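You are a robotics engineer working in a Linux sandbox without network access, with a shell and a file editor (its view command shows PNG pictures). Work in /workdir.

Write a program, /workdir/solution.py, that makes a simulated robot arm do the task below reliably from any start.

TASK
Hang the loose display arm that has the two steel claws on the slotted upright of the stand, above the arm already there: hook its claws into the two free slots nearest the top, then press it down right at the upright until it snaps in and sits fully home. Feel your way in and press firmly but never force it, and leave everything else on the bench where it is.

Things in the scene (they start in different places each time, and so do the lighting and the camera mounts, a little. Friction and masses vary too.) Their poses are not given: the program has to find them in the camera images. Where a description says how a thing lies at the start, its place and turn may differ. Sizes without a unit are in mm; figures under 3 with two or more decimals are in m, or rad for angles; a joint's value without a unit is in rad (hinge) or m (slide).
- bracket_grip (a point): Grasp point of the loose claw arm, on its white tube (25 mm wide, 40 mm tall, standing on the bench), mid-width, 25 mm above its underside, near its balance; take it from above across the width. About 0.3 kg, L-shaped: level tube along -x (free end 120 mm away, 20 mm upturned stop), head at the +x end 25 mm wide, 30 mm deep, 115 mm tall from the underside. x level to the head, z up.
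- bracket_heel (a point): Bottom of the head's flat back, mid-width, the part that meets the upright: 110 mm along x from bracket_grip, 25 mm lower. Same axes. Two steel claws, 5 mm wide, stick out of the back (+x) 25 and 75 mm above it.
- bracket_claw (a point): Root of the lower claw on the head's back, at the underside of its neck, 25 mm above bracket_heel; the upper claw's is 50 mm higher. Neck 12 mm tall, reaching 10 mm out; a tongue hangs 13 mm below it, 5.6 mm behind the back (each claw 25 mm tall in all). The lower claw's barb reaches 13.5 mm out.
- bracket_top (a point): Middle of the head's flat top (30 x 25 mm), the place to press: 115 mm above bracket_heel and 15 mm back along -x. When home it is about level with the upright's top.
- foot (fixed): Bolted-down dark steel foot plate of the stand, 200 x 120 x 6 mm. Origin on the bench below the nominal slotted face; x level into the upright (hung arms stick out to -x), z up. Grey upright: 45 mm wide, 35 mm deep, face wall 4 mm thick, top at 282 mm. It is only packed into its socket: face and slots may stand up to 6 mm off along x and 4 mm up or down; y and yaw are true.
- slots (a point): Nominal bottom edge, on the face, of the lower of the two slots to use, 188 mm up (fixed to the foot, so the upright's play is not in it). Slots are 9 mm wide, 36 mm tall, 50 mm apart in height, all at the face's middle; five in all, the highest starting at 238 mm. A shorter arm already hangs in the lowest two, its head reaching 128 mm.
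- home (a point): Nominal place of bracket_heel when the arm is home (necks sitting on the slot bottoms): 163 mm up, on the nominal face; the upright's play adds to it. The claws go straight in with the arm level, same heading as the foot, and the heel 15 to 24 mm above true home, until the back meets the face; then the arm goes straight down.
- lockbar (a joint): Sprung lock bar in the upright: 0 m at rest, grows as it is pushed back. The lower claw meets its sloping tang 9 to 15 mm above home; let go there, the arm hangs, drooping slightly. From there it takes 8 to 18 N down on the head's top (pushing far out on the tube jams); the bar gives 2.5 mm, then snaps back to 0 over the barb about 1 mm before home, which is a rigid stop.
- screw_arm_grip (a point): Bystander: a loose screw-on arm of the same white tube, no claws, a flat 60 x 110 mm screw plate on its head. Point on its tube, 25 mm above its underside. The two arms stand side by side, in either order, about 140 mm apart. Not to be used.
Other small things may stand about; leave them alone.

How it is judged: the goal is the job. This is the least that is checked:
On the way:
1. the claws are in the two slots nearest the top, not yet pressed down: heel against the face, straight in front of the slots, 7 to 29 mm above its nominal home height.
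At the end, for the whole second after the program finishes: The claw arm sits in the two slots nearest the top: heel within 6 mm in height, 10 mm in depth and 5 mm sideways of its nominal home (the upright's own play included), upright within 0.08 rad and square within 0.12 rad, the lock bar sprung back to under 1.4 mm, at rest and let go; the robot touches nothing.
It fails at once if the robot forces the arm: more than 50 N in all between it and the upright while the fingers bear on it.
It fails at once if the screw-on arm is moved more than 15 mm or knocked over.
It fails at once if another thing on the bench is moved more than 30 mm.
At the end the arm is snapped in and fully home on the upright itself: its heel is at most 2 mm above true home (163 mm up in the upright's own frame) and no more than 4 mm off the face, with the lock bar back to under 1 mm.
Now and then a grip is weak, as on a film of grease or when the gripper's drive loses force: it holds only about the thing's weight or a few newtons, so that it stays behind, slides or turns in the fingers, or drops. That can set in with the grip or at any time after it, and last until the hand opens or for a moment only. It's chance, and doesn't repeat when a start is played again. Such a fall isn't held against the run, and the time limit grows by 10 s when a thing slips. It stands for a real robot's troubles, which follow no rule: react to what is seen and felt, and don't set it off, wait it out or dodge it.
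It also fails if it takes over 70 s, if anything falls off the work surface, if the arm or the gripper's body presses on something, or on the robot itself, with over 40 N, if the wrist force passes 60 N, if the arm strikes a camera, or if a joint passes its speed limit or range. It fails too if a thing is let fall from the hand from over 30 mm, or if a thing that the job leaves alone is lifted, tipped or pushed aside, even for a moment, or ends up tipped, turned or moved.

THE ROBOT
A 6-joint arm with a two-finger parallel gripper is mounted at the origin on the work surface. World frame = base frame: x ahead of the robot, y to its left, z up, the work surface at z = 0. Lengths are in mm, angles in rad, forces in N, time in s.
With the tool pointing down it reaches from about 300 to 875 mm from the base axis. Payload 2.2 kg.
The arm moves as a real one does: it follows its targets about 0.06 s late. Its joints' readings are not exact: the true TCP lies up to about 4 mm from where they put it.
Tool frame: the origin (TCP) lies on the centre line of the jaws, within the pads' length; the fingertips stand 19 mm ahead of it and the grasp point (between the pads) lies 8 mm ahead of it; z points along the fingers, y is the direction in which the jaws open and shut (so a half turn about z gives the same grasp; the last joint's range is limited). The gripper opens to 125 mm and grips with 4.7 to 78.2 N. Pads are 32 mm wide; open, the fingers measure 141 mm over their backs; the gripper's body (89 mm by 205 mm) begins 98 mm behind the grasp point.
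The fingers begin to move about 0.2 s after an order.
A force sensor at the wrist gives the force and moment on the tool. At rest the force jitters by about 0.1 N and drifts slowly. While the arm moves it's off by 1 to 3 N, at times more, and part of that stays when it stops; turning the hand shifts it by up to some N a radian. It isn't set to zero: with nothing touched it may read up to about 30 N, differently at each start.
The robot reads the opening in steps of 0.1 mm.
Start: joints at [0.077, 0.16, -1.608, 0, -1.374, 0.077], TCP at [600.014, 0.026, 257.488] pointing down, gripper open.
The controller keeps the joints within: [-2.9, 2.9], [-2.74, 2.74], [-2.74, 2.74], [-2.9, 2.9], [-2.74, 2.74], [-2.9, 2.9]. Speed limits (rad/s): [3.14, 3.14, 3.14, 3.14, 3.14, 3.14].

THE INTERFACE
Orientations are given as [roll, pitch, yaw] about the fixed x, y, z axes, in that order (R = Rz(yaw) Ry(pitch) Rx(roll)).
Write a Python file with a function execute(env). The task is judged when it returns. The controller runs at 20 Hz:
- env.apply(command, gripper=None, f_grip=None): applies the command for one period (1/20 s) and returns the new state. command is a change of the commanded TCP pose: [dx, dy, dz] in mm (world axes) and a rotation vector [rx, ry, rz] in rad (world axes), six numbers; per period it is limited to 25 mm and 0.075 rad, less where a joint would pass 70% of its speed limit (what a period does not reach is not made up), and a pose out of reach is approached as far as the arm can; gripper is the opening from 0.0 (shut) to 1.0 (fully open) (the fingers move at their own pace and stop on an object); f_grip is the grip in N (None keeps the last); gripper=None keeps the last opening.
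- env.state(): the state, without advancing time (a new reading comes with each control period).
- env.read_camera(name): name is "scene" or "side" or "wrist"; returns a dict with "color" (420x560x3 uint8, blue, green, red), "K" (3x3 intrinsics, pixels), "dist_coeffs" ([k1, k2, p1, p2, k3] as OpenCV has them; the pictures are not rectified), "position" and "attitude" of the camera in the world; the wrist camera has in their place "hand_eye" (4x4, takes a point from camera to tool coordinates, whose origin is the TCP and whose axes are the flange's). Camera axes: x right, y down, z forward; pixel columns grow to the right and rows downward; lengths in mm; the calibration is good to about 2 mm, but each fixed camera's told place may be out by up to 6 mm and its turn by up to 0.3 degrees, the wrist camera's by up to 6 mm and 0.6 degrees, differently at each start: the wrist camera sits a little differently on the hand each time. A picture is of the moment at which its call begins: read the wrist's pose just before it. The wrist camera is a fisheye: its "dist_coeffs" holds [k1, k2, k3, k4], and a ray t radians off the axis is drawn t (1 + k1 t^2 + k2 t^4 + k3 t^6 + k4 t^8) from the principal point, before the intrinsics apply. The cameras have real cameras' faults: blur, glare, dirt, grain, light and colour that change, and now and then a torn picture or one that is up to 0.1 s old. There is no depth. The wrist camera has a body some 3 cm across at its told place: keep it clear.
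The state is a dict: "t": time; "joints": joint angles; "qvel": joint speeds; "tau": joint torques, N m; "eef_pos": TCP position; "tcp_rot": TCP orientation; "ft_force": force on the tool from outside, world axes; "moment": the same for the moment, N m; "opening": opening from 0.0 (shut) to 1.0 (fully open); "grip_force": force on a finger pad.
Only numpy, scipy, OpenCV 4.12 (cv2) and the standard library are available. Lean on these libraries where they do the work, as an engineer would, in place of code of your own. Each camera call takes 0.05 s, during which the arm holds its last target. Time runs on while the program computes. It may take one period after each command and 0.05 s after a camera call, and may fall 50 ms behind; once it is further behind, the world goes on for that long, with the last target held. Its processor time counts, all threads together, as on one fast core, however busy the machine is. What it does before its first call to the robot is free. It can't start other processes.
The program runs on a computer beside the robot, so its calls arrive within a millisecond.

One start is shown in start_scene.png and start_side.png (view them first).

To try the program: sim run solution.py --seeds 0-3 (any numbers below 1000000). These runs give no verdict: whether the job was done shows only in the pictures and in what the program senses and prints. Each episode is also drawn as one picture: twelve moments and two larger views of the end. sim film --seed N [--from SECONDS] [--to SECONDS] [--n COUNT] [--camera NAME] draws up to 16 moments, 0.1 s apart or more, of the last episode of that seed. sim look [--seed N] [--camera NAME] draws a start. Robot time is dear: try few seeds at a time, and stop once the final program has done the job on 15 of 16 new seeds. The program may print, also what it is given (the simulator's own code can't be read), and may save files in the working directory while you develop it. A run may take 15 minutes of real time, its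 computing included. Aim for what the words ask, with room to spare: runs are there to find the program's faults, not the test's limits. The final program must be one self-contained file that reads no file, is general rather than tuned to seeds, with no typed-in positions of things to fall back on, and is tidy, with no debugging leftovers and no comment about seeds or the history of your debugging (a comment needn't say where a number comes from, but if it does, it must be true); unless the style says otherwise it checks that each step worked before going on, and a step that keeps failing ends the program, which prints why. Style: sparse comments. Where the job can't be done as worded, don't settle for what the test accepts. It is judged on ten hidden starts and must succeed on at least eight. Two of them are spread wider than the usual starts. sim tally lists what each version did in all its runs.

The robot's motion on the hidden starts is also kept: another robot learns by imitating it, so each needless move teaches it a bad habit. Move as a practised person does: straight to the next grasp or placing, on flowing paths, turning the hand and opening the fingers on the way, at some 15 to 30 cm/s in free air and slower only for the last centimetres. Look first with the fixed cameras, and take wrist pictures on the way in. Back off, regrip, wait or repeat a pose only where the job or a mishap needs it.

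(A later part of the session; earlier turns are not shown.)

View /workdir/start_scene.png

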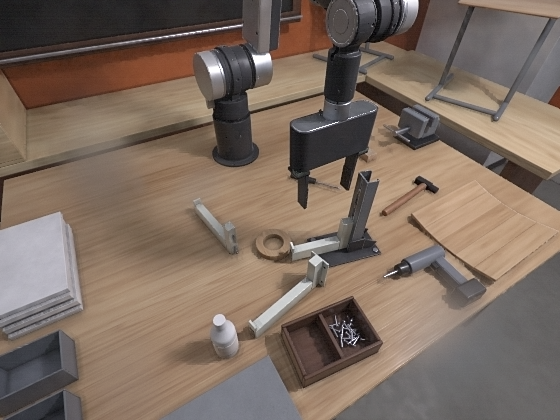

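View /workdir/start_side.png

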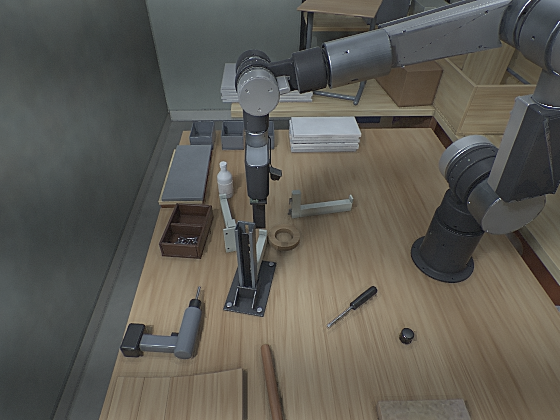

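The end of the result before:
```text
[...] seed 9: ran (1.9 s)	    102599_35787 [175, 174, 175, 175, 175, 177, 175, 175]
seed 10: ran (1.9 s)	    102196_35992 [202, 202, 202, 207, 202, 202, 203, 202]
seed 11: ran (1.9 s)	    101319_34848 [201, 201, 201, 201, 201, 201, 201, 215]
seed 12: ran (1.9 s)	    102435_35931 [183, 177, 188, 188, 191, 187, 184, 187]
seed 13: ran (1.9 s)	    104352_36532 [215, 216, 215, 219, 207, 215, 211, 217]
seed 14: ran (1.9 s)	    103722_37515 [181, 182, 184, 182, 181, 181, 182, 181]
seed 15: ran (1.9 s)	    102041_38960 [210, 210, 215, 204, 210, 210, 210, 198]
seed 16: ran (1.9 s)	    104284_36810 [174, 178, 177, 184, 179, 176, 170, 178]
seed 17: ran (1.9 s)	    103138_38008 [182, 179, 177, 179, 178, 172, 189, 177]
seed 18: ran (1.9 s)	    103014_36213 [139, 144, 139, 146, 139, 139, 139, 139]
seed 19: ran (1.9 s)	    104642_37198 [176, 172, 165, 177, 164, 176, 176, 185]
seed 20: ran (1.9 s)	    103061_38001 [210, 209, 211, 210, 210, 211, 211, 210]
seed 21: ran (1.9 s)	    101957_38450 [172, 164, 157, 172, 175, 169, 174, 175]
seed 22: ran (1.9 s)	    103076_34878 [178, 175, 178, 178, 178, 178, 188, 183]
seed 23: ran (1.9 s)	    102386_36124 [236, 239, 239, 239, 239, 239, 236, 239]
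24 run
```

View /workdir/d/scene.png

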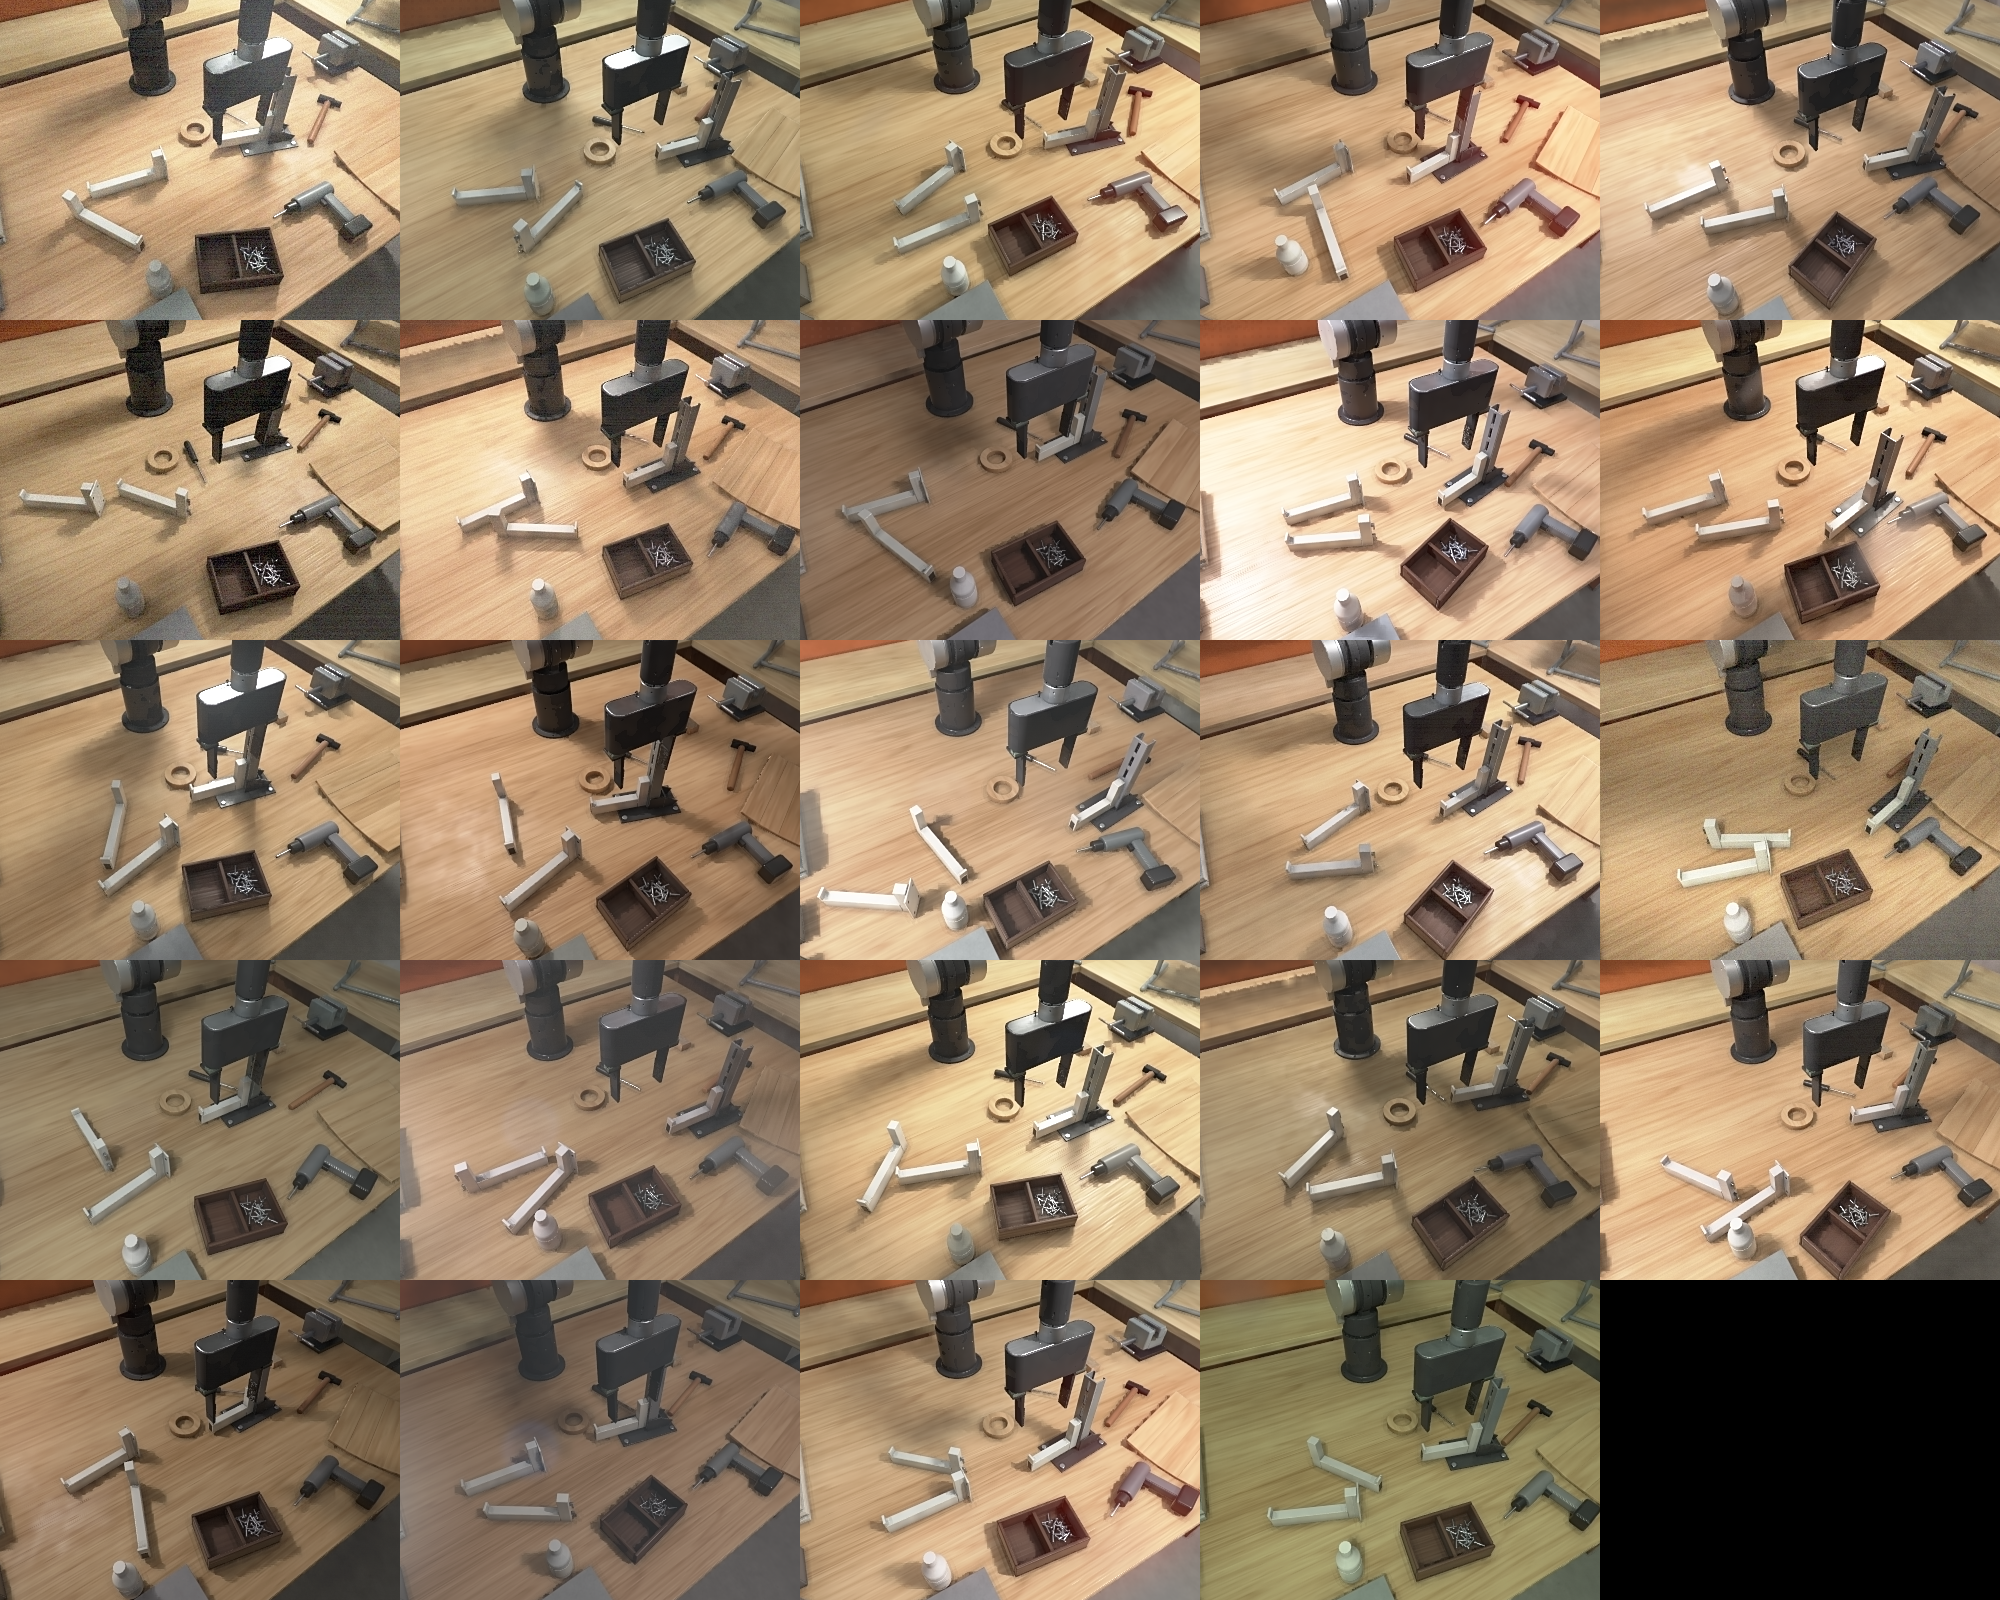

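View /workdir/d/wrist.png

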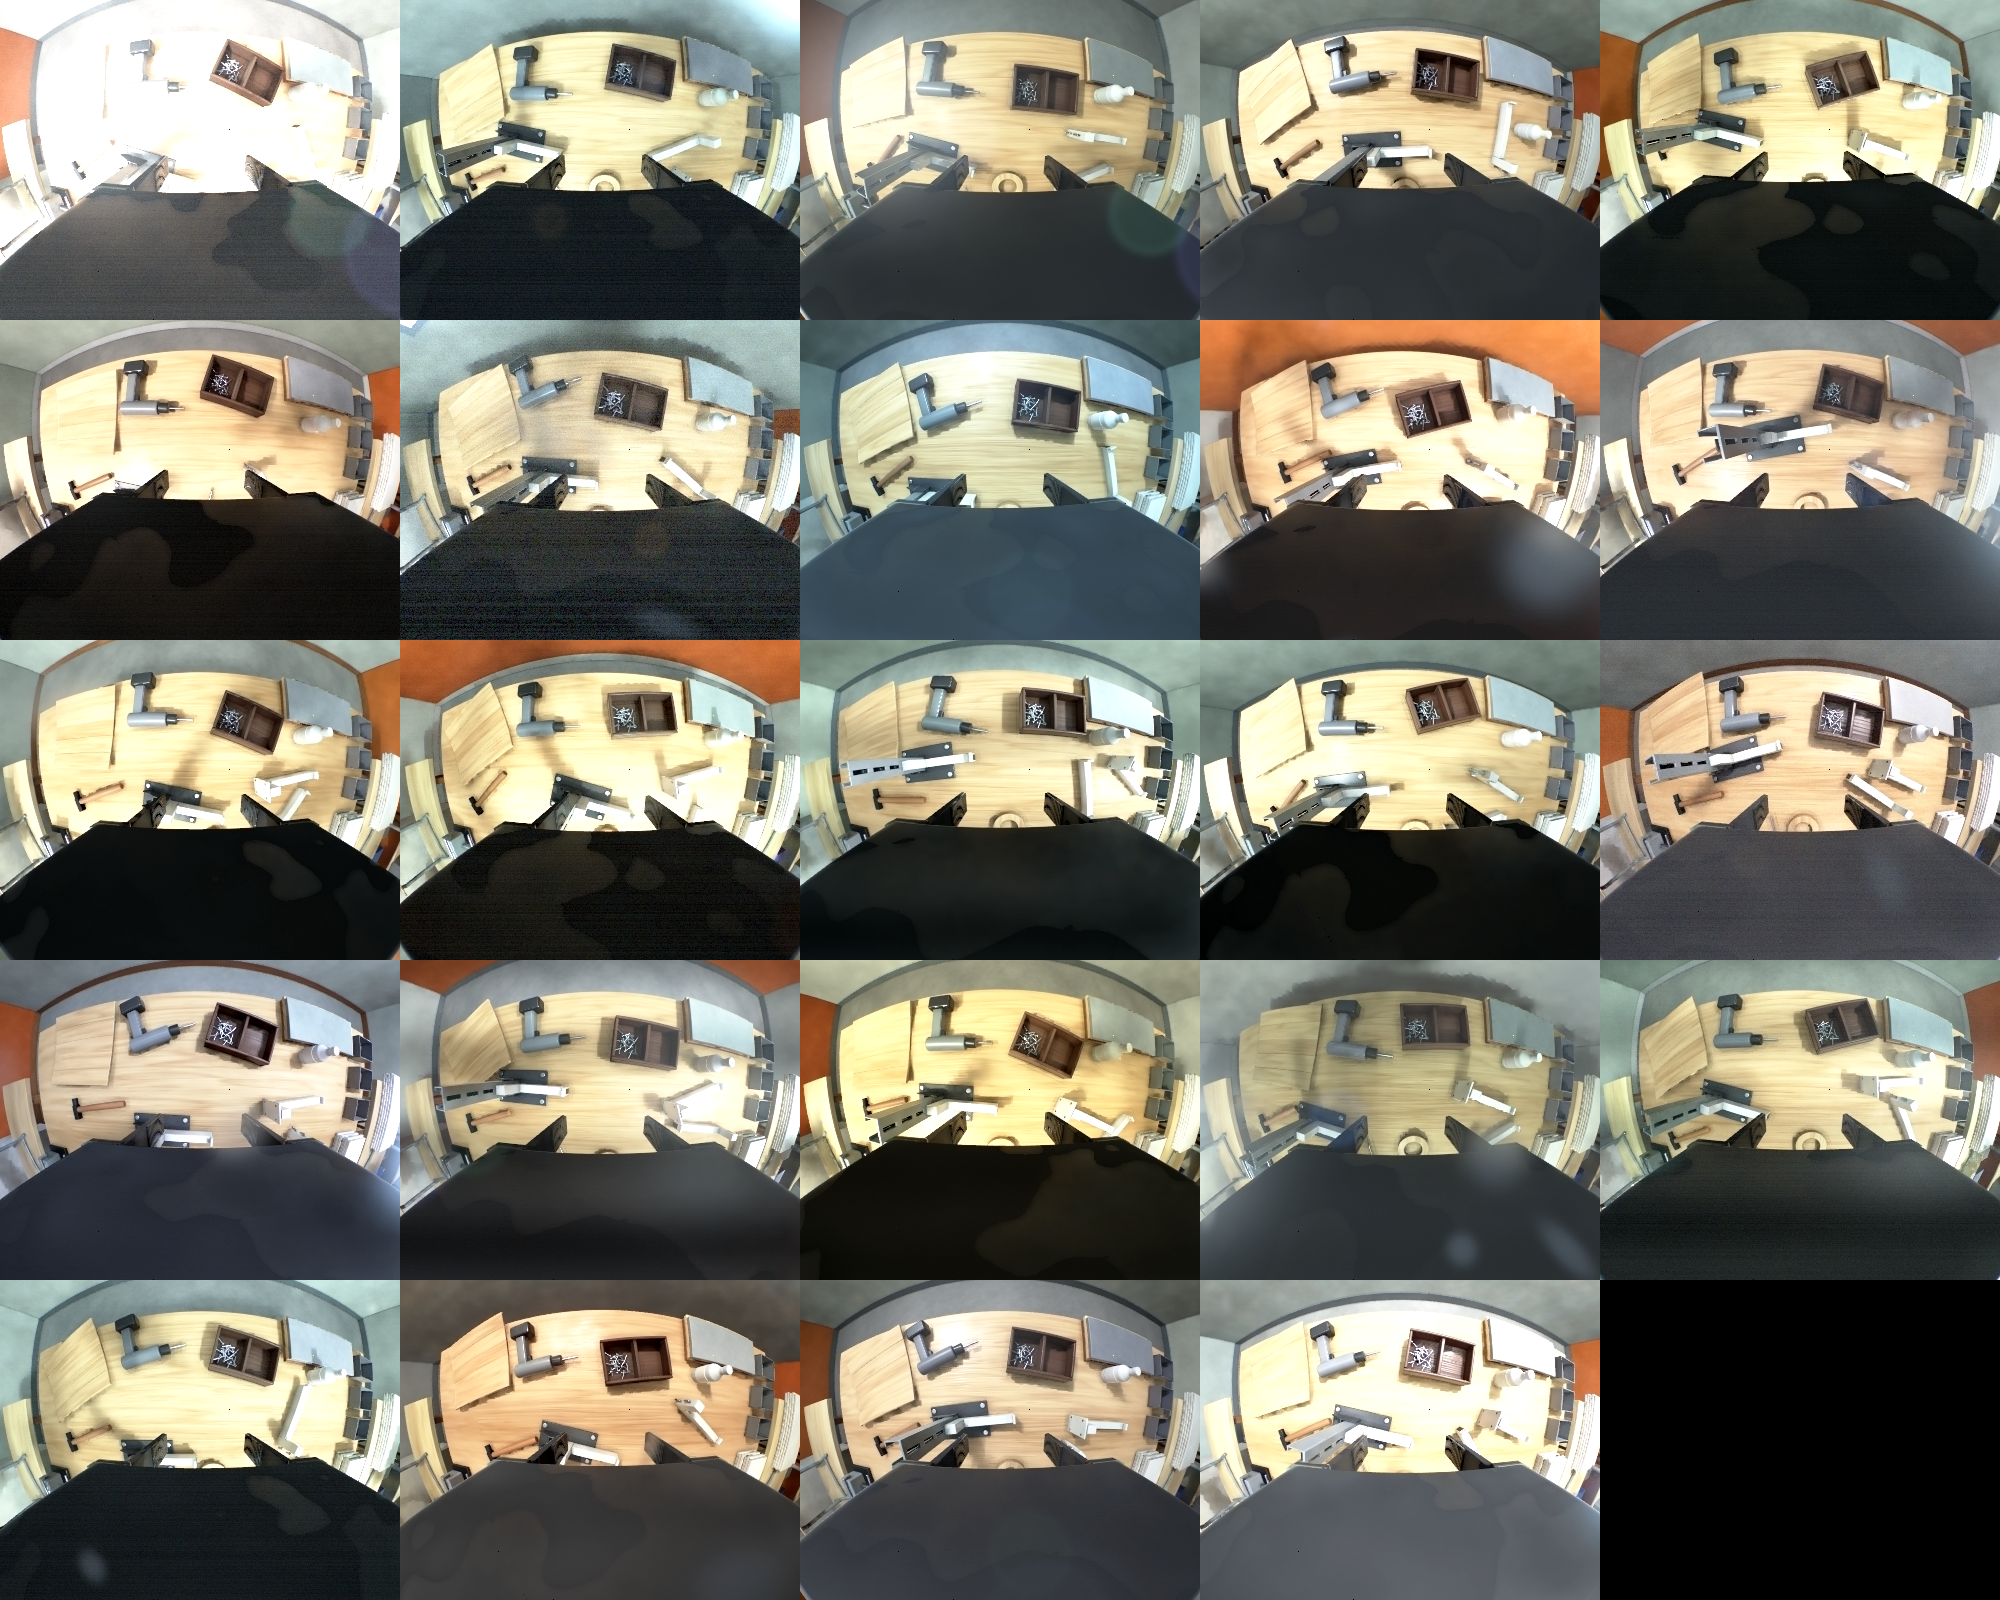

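```bash
cd /workdir; cat > vis.py <<'E'
import itertools

import cv2
import numpy as np
from scipy.spatial.transform import Rotation

cv2.setNumThreads(1)


# ---------------------------------------------------------------- geometry

def pose(p=(0, 0, 0), rotvec=(0, 0, 0)):
    T = np.eye(4)
    T[:3, :3] = cv2.Rodrigues(np.array(rotvec, float))[0]
    T[:3, 3] = p
    return T


def pose_rpy(p, rpy):
    return pose(p, Rotation.from_euler("xyz", rpy).as_rotvec())


def flat(x, y, yaw):
    return pose((x, y, 0), (0, 0, yaw))


def inv(T):
    out = np.eye(4)
    out[:3, :3] = T[:3, :3].T
    out[:3, 3] = -T[:3, 3] @ T[:3, :3]
    return out


def carry(T, points):
    return np.asarray(points, float) @ T[:3, :3].T + T[:3, 3]


def heading(T):
    return np.arctan2(T[1, 0], T[0, 0])


def wrap(angle):
    return (angle + np.pi) % (2 * np.pi) - np.pi


class Shape:
    """A union of boxes (x0, x1, y0, y1, z0, z1), with points strung along its edges."""

    def __init__(self, boxes, plain=(), step=5.0):
        every = np.array(list(boxes) + list(plain), float)
        self.lo, self.hi = every[:, ::2], every[:, 1::2]
        self.corners = np.array([list(itertools.product(*b.reshape(3, 2))) for b in every])
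        points, axes = [], []
        for lo, hi in zip(self.lo[:len(boxes)], self.hi):
            for a in range(3):
                b, c = (a + 1) % 3, (a + 2) % 3
                n = int(round((hi[a] - lo[a]) / step))
                if n < 2:
                    continue
                for u, v in itertools.product((lo[b], hi[b]), (lo[c], hi[c])):
                    p = np.zeros((n, 3))
                    p[:, a] = lo[a] + (np.arange(n) + 0.5) / n * (hi[a] - lo[a])
                    p[:, b], p[:, c] = u, v
                    filled = sum(self.contains(p + 0.2 * (i * np.eye(3)[b] + j * np.eye(3)[c])).astype(int)
                                 for i in (-1, 1) for j in (-1, 1))
                    points.append(p[filled % 2 == 1])
                    axes += [a] * len(points[-1])
        self.points = np.vstack(points) if points else np.zeros((0, 3))
        self.along = np.eye(3)[np.array(axes, int)]

    def contains(self, p):
        return ((p[:, None] > self.lo) & (p[:, None] < self.hi)).all(2).any(1)

    def hides(self, p, eye):
        ray = eye - p
        ray = np.where(np.abs(ray) < 1e-9, 1e-9, ray)[:, None]
        a, b = (self.lo + 0.1 - p[:, None]) / ray, (self.hi - 0.1 - p[:, None]) / ray
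        enter, leave = np.minimum(a, b).max(2), np.maximum(a, b).min(2)
        return ((enter < leave) & (leave > 0) & (enter < 1)).any(1)


def arm_boxes(length, z=0.0):
    """An arm with its heel at (0, 0, z): tube, head and stop."""
    return [(-length, -30, -12.5, 12.5, z, z + 40), (-30, 0, -12.5, 12.5, z, z + 115),
            (-length, 4 - length, -12.5, 12.5, z + 40, z + 60)]


ARM = Shape(arm_boxes(230))
SCREW_ARM = Shape(arm_boxes(230) + [(0, 4, -30, 30, 0, 110)])
FOOT = Shape([(-100, 100, -60, 60, 0, 6)], plain=[(-5, 45, -28, 28, 6, 45), (45, 90, -28, 28, 6, 25)], step=7)
UPRIGHT = Shape([(0, 4, -22.5, 22.5, 45, 282), (4, 35, -22.5, -19.5, 45, 282), (4, 35, 19.5, 22.5, 45, 282)]
                + arm_boxes(170, 13))


# ---------------------------------------------------------------- pictures

class Picture:
    def __init__(self, name, shot, hand, gap):
        self.name, self.hand, self.gap = name, hand, gap
        self.K, self.dist = np.array(shot["K"], float), np.array(shot["dist_coeffs"], float)
        self.color = shot["color"].astype(np.float32)
        self.told = np.array(shot["hand_eye"]) if name == "wrist" else pose_rpy(shot["position"], shot["attitude"])

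    def project(self, p):
        """Pixels of points given in camera axes."""
        p = np.array(p, float).reshape(-1, 1, 3)
        p[..., 2] = np.maximum(p[..., 2], 1.0)
        model = cv2.fisheye if self.name == "wrist" else cv2
        return model.projectPoints(p, np.zeros(3), np.zeros(3), self.K, self.dist)[0][:, 0]

    def not_wood(self):
        """Per pixel, 0 for the bench's wood to 1 for grey, white or black."""
        b, g, r = cv2.split(cv2.GaussianBlur(self.color, (0, 0), 0.8))
        warmth = (r - b) / (r + b + 60)
        small = cv2.resize(np.clip(warmth * 300 + 60, 0, 255).astype(np.uint8), None, fx=0.25, fy=0.25,
                           interpolation=cv2.INTER_AREA)
        small = cv2.medianBlur(cv2.dilate(small, np.ones((3, 3))), 25)
        wood = (cv2.resize(small, warmth.shape[::-1]).astype(np.float32) - 60) / 300
        return np.clip((wood - warmth) / np.maximum(wood, 0.12) * 2.2 - 0.45, 0, 1)


def sample(image, uv):
    uv = uv.astype(np.float32)
    out = cv2.remap(image, uv.reshape(len(uv), -1, 2), None, cv2.INTER_LINEAR, borderMode=cv2.BORDER_REPLICATE)
    return out.reshape(uv.shape[:-1] + image.shape[2:])


CELL, RIM = 5.0, 52
GRID_X, GRID_Y = np.arange(280, 880, CELL), np.arange(-560, 560, CELL)


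def search_bench(pic, mask, probes, count):
    """Best (score, x, y, yaw) on the bench for weighted probe points (x, y, z, weight)."""
    nx, ny = len(GRID_X), len(GRID_Y)
    levels = {}
    for z in {p[2] for p in probes}:
        x, y = np.meshgrid(GRID_X[0] + CELL * np.arange(-RIM, nx + RIM), GRID_Y[0] + CELL * np.arange(-RIM, ny + RIM),
                           indexing="ij")
        coarse = np.stack([x, y, np.full_like(x, z)], -1)[::4, ::4]
        uv = pic.project(carry(inv(pic.told), coarse.reshape(-1, 3))).reshape(coarse.shape[:2] + (2,))
        uv = sample(uv.astype(np.float32), np.indices(x.shape)[::-1].transpose(1, 2, 0) / 4)
        levels[z] = cv2.remap(mask, uv, None, cv2.INTER_LINEAR)
    yaws = np.arange(72) * np.pi / 36
    score = np.zeros((len(yaws), nx, ny), np.float32)
    probes = np.array(probes, float)
    for total, yaw in zip(score, yaws):
        cells = np.rint(carry(flat(0, 0, yaw), probes[:, :3])[:, :2] / CELL).astype(int) + RIM
        for (i, j), z, weight in zip(cells, probes[:, 2], probes[:, 3]):
            cv2.scaleAdd(levels[z][i:i + nx, j:j + ny], weight, total, total)
    found = []
    for _ in range(count):
        k, i, j = np.unravel_index(score.argmax(), score.shape)
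        found.append((float(score[k, i, j]), GRID_X[i], GRID_Y[j], wrap(yaws[k])))
        score[np.arange(k - 5, k + 6) % len(yaws), max(i - 9, 0):i + 10, max(j - 9, 0):j + 10] = -1
    return found


def weighted(points, total):
    return [(*p, total / len(points)) for p in points]


ARM_PROBES = (weighted([(x, y, 20) for x in range(-105, 106, 30) for y in (-7, 7)], 0.65)
              + weighted([(95, 0, z) for z in (60, 85, 108)], 0.35)
              + weighted([(x, y, 20) for x in range(-100, 51, 30) for y in (-40, 40)], -0.45)
              + weighted([(-165, 0, 20), (-105, 0, 108), (150, 0, 20), (95, 0, 165)], -0.25))
STAND_PROBES = (weighted([(x, y, 6) for x in (-90, -45, 0, 45, 90) for y in (-50, 50)] + [(90, 0, 6)], 0.55)
                + weighted([(17, y, z) for y in (-12, 12) for z in (120, 190, 260)], 0.3)
                + weighted([(x, 0, 33) for x in (-150, -120)], 0.15)
                + weighted([(x, y, 6) for x in (-90, -45, 0, 45, 90) for y in (-74, 74)]
                           + [(114, y, 6) for y in (-40, 0, 40)] + [(-114, y, 6) for y in (-50, 50)], -0.8))
E
cat > dev.py <<'E'
import pickle,cv2,numpy as np,time
def load(k,V):
    d=pickle.load(open(f'/workdir/d/s{k}.pkl','rb'));s=d['s']
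    H=V.pose_rpy(s['eef_pos'],s['tcp_rot'])
    return {n:V.Picture(n,d[n][0],H,125) for n in ('scene','side','wrist')}
def draw(V,im,pic,cam,shape,T,col,sc,o):
    if not len(shape.points): return
    eye=V.carry(V.inv(T),cam[:3,3]);p=shape.points[~shape.hides(shape.points,eye)]
    if not len(p): return
    for u in pic.project(V.carry(V.inv(cam)@T,p)):
        cv2.circle(im,tuple(int(a) for a in ((u-o+.5)*sc-.5)*8),8,col,-1,cv2.LINE_AA,3)
def crop(pic,o,w,h,sc):
    M=np.array([[sc,0,(.5-o[0])*sc-.5],[0,sc,(.5-o[1])*sc-.5]],float)
    return cv2.warpAffine(pic.color.astype(np.uint8),M,(int(w*sc),int(h*sc)),flags=cv2.INTER_CUBIC)
def sheet(ims,n,f='/workdir/d/v.png'):
    ims=ims+[ims[0]*0]*(-len(ims)%n)
    cv2.imwrite(f,np.vstack([np.hstack(ims[i:i+n]) for i in range(0,len(ims),n)]))
E
cat > t1.py <<'E'
import vis as V
from dev import *
ims=[]
for k in range(24):
    P=load(k,V);t=time.time()
    m=P['scene'].not_wood();m2=P['side'].not_wood()
    a=V.search_bench(P['scene'],m,V.ARM_PROBES,5);s=V.search_bench(P['side'],m2,V.STAND_PROBES,2)
    print(k,round(time.time()-t,2),np.round(a,2).tolist(),np.round(s,2).tolist())
    o=np.array([70,100]);im=crop(P['scene'],o,400,260,1)
    im=(cv2.cvtColor(m[100:360,70:470],cv2.COLOR_GRAY2BGR)*200).astype(np.uint8)
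    for c,col in zip(a,[(0,0,255),(0,255,0)]): draw(V,im,P['scene'],P['scene'].told,V.ARM,V.flat(*c[1:])@V.pose((110,0,0)),col,1,o)
    for sh in (V.FOOT,V.UPRIGHT): draw(V,im,P['scene'],P['scene'].told,sh,V.flat(*s[0][1:]),(255,0,0),1,o)
    ims.append(im)
sheet(ims,5)
E
python3 t1.py
```

View /workdir/d/v.png

```text
0 0.08 [[0.96, 550.0, -385.0, -2.53], [0.92, 430.0, -270.0, 1.4], [0.92, 820.0, -305.0, 0.17], [0.91, 480.0, -425.0, 0.35], [0.89, 835.0, -305.0, -2.88]] [[0.98, 505.0, 210.0, 1.31], [0.71, 500.0, 215.0, -1.92]]
1 0.07 [[1.0, 420.0, -365.0, 1.13], [0.95, 570.0, -255.0, -1.22], [0.87, 830.0, -330.0, -2.71], [0.86, 820.0, -335.0, 0.44], [0.82, 825.0, -390.0, 1.4]] [[0.95, 595.0, 305.0, 1.31], [0.75, 595.0, 310.0, -1.83]]
2 0.06 [[0.98, 615.0, -320.0, 1.57], [0.98, 460.0, -290.0, 1.92], [0.92, 820.0, -315.0, 0.35], [0.87, 845.0, -315.0, -2.79], [0.79, 810.0, -425.0, 1.57]] [[0.95, 555.0, 275.0, 1.31], [0.74, 565.0, 280.0, -1.83]]
3 0.06 [[0.87, 585.0, -355.0, 3.05], [0.86, 420.0, -320.0, 1.66], [0.85, 820.0, -385.0, 1.4], [0.84, 560.0, -350.0, 0.0], [0.8, 620.0, -360.0, -0.09]] [[0.95, 565.0, 105.0, 1.66], [0.82, 565.0, 100.0, -1.57]]
4 0.07 [[0.91, 555.0, -260.0, 1.31], [0.89, 815.0, -395.0, 1.48], [0.83, 400.0, -385.0, 1.57], [0.82, 505.0, 555.0, -1.05], [0.8, 810.0, -340.0, -2.53]] [[0.9, 640.0, 305.0, 1.31], [0.66, 645.0, 355.0, 1.31]]
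5 0.06 [[0.93, 340.0, -455.0, 0.96], [0.86, 820.0, -405.0, 1.48], [0.82, 470.0, -210.0, 0.7], [0.77, 820.0, -435.0, -1.48], [0.77, 795.0, -345.0, -2.62]] [[0.82, 440.0, 255.0, 1.48], [0.72, 875.0, -405.0, 1.57]]
6 0.07 [[0.88, 825.0, -395.0, 1.48], [0.87, 400.0, -345.0, 1.57], [0.82, 800.0, -320.0, 0.35], [0.8, 805.0, -320.0, -2.79], [0.78, 530.0, -285.0, -2.18]] [[0.98, 550.0, 195.0, 1.4], [0.78, 550.0, 205.0, -1.66]]
7 0.06 [[0.95, 370.0, -380.0, 1.4], [0.95, 535.0, -410.0, -2.71], [0.88, 815.0, -390.0, 1.48], [0.88, 545.0, -410.0, 0.35], [0.86, 480.0, -430.0, 0.26]] [[0.89, 475.0, 280.0, 1.57], [0.7, 410.0, -495.0, 1.48]]
8 0.06 [[0.91, 380.0, 400.0, -0.79], [0.87, 430.0, 345.0, -0.79], [0.86, 825.0, -330.0, 0.44], [0.82, 825.0, -395.0, 1.48], [0.79, 490.0, 260.0, 2.01]] [[0.91, 560.0, 175.0, 1.75], [0.73, 555.0, 225.0, 1.75]]
9 0.06 [[0.9, 380.0, -365.0, 1.4], [0.86, 820.0, -390.0, 1.48], [0.82, 705.0, 120.0, -1.31], [0.8, 535.0, -255.0, 1.22], [0.79, 635.0, 65.0, -1.13]] [[1.0, 665.0, 115.0, 1.75], [0.8, 665.0, 115.0, -1.48]]
10 0.06 [[0.95, 600.0, -275.0, 1.75], [0.92, 460.0, -310.0, 2.53], [0.9, 825.0, -315.0, 0.35], [0.87, 405.0, -275.0, -0.35], [0.86, 830.0, -315.0, -2.79]] [[1.0, 520.0, 125.0, 1.4], [0.83, 525.0, 115.0, -1.75]]
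11 0.06 [[0.9, 375.0, -335.0, -0.17], [0.88, 610.0, -300.0, 1.83], [0.84, 820.0, -390.0, 1.48], [0.82, 820.0, -345.0, -2.53], [0.8, 375.0, -340.0, 2.97]] [[0.85, 550.0, 90.0, 1.31], [0.68, 830.0, -155.0, 1.75]]
12 0.06 [[0.98, 605.0, -510.0, 1.05], [0.98, 535.0, -300.0, 0.17], [0.97, 545.0, -295.0, -2.88], [0.88, 485.0, -310.0, 0.09], [0.86, 820.0, -315.0, 0.26]] [[1.0, 660.0, 265.0, 1.66], [0.77, 655.0, 255.0, -1.57]]
13 0.07 [[0.96, 425.0, -245.0, 1.92], [0.94, 575.0, -325.0, 1.13], [0.84, 820.0, -395.0, 1.48], [0.83, 825.0, -330.0, -2.71], [0.83, 815.0, -340.0, 0.44]] [[1.0, 555.0, 220.0, 1.66], [0.77, 550.0, 230.0, -1.48]]
14 0.06 [[1.0, 605.0, -335.0, 1.31], [0.96, 545.0, -245.0, -2.09], [0.91, 820.0, -330.0, 0.44], [0.91, 825.0, -325.0, -2.71], [0.82, 525.0, 495.0, -0.96]] [[0.94, 670.0, 245.0, 1.83], [0.78, 670.0, 250.0, -1.31]]
15 0.06 [[1.0, 590.0, -315.0, 1.66], [1.0, 375.0, -350.0, 0.09], [0.85, 795.0, -350.0, 0.61], [0.84, 325.0, -360.0, 0.09], [0.83, 825.0, -330.0, -2.62]] [[1.0, 490.0, 150.0, 1.57], [0.78, 490.0, 150.0, -1.66]]
16 0.06 [[0.92, 615.0, -295.0, 1.92], [0.87, 825.0, -390.0, 1.48], [0.83, 605.0, -260.0, -0.87], [0.81, 500.0, -375.0, -1.66], [0.81, 745.0, -335.0, 0.09]] [[0.86, 655.0, 290.0, 1.57], [0.71, 660.0, 345.0, 1.57]]
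17 0.06 [[0.96, 455.0, -425.0, 2.36], [0.89, 525.0, -320.0, -2.01], [0.88, 825.0, -315.0, 0.26], [0.88, 850.0, -305.0, -2.88], [0.86, 395.0, -370.0, -0.35]] [[0.98, 585.0, 205.0, 1.48], [0.82, 585.0, 195.0, -1.57]]
18 0.06 [[0.96, 605.0, -265.0, 1.31], [0.89, 450.0, -330.0, 2.09], [0.83, 825.0, -325.0, -2.62], [0.81, 820.0, -330.0, 0.44], [0.8, 825.0, -390.0, 1.48]] [[0.99, 515.0, 320.0, 1.4], [0.76, 525.0, 375.0, 1.31]]
19 0.06 [[0.95, 505.0, -390.0, 0.61], [0.92, 650.0, -295.0, 1.75], [0.85, 655.0, -270.0, -1.13], [0.84, 820.0, -390.0, 1.48], [0.83, 790.0, -320.0, 0.35]] [[0.95, 600.0, 290.0, 1.31], [0.72, 605.0, 340.0, 1.31]]
20 0.06 [[0.89, 590.0, -310.0, -0.35], [0.88, 405.0, -345.0, 1.66], [0.84, 815.0, -360.0, 0.79], [0.81, 575.0, -310.0, 2.79], [0.81, 820.0, -360.0, -2.36]] [[0.95, 470.0, 210.0, 1.57], [0.74, 470.0, 205.0, -1.57]]
21 0.06 [[1.0, 590.0, -335.0, 0.96], [0.91, 820.0, -315.0, 0.26], [0.91, 830.0, -310.0, -2.79], [0.89, 440.0, -355.0, 1.31], [0.86, 775.0, 215.0, -1.4]] [[0.98, 510.0, 135.0, 1.4], [0.75, 510.0, 135.0, -1.83]]
22 0.06 [[0.99, 430.0, -290.0, 0.87], [0.94, 570.0, -345.0, 1.57], [0.86, 580.0, 105.0, 1.66], [0.86, 820.0, -335.0, -2.62], [0.84, 815.0, -340.0, 0.61]] [[0.99, 595.0, 150.0, 1.66], [0.83, 590.0, 145.0, -1.48]]
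23 0.07 [[1.0, 580.0, -375.0, 1.22], [0.99, 475.0, -250.0, -2.44], [0.92, 820.0, -315.0, -2.79], [0.91, 815.0, -315.0, 0.26], [0.89, 445.0, -280.0, 0.35]] [[0.94, 575.0, 145.0, 1.31], [0.71, 580.0, 150.0, -1.83]]
```

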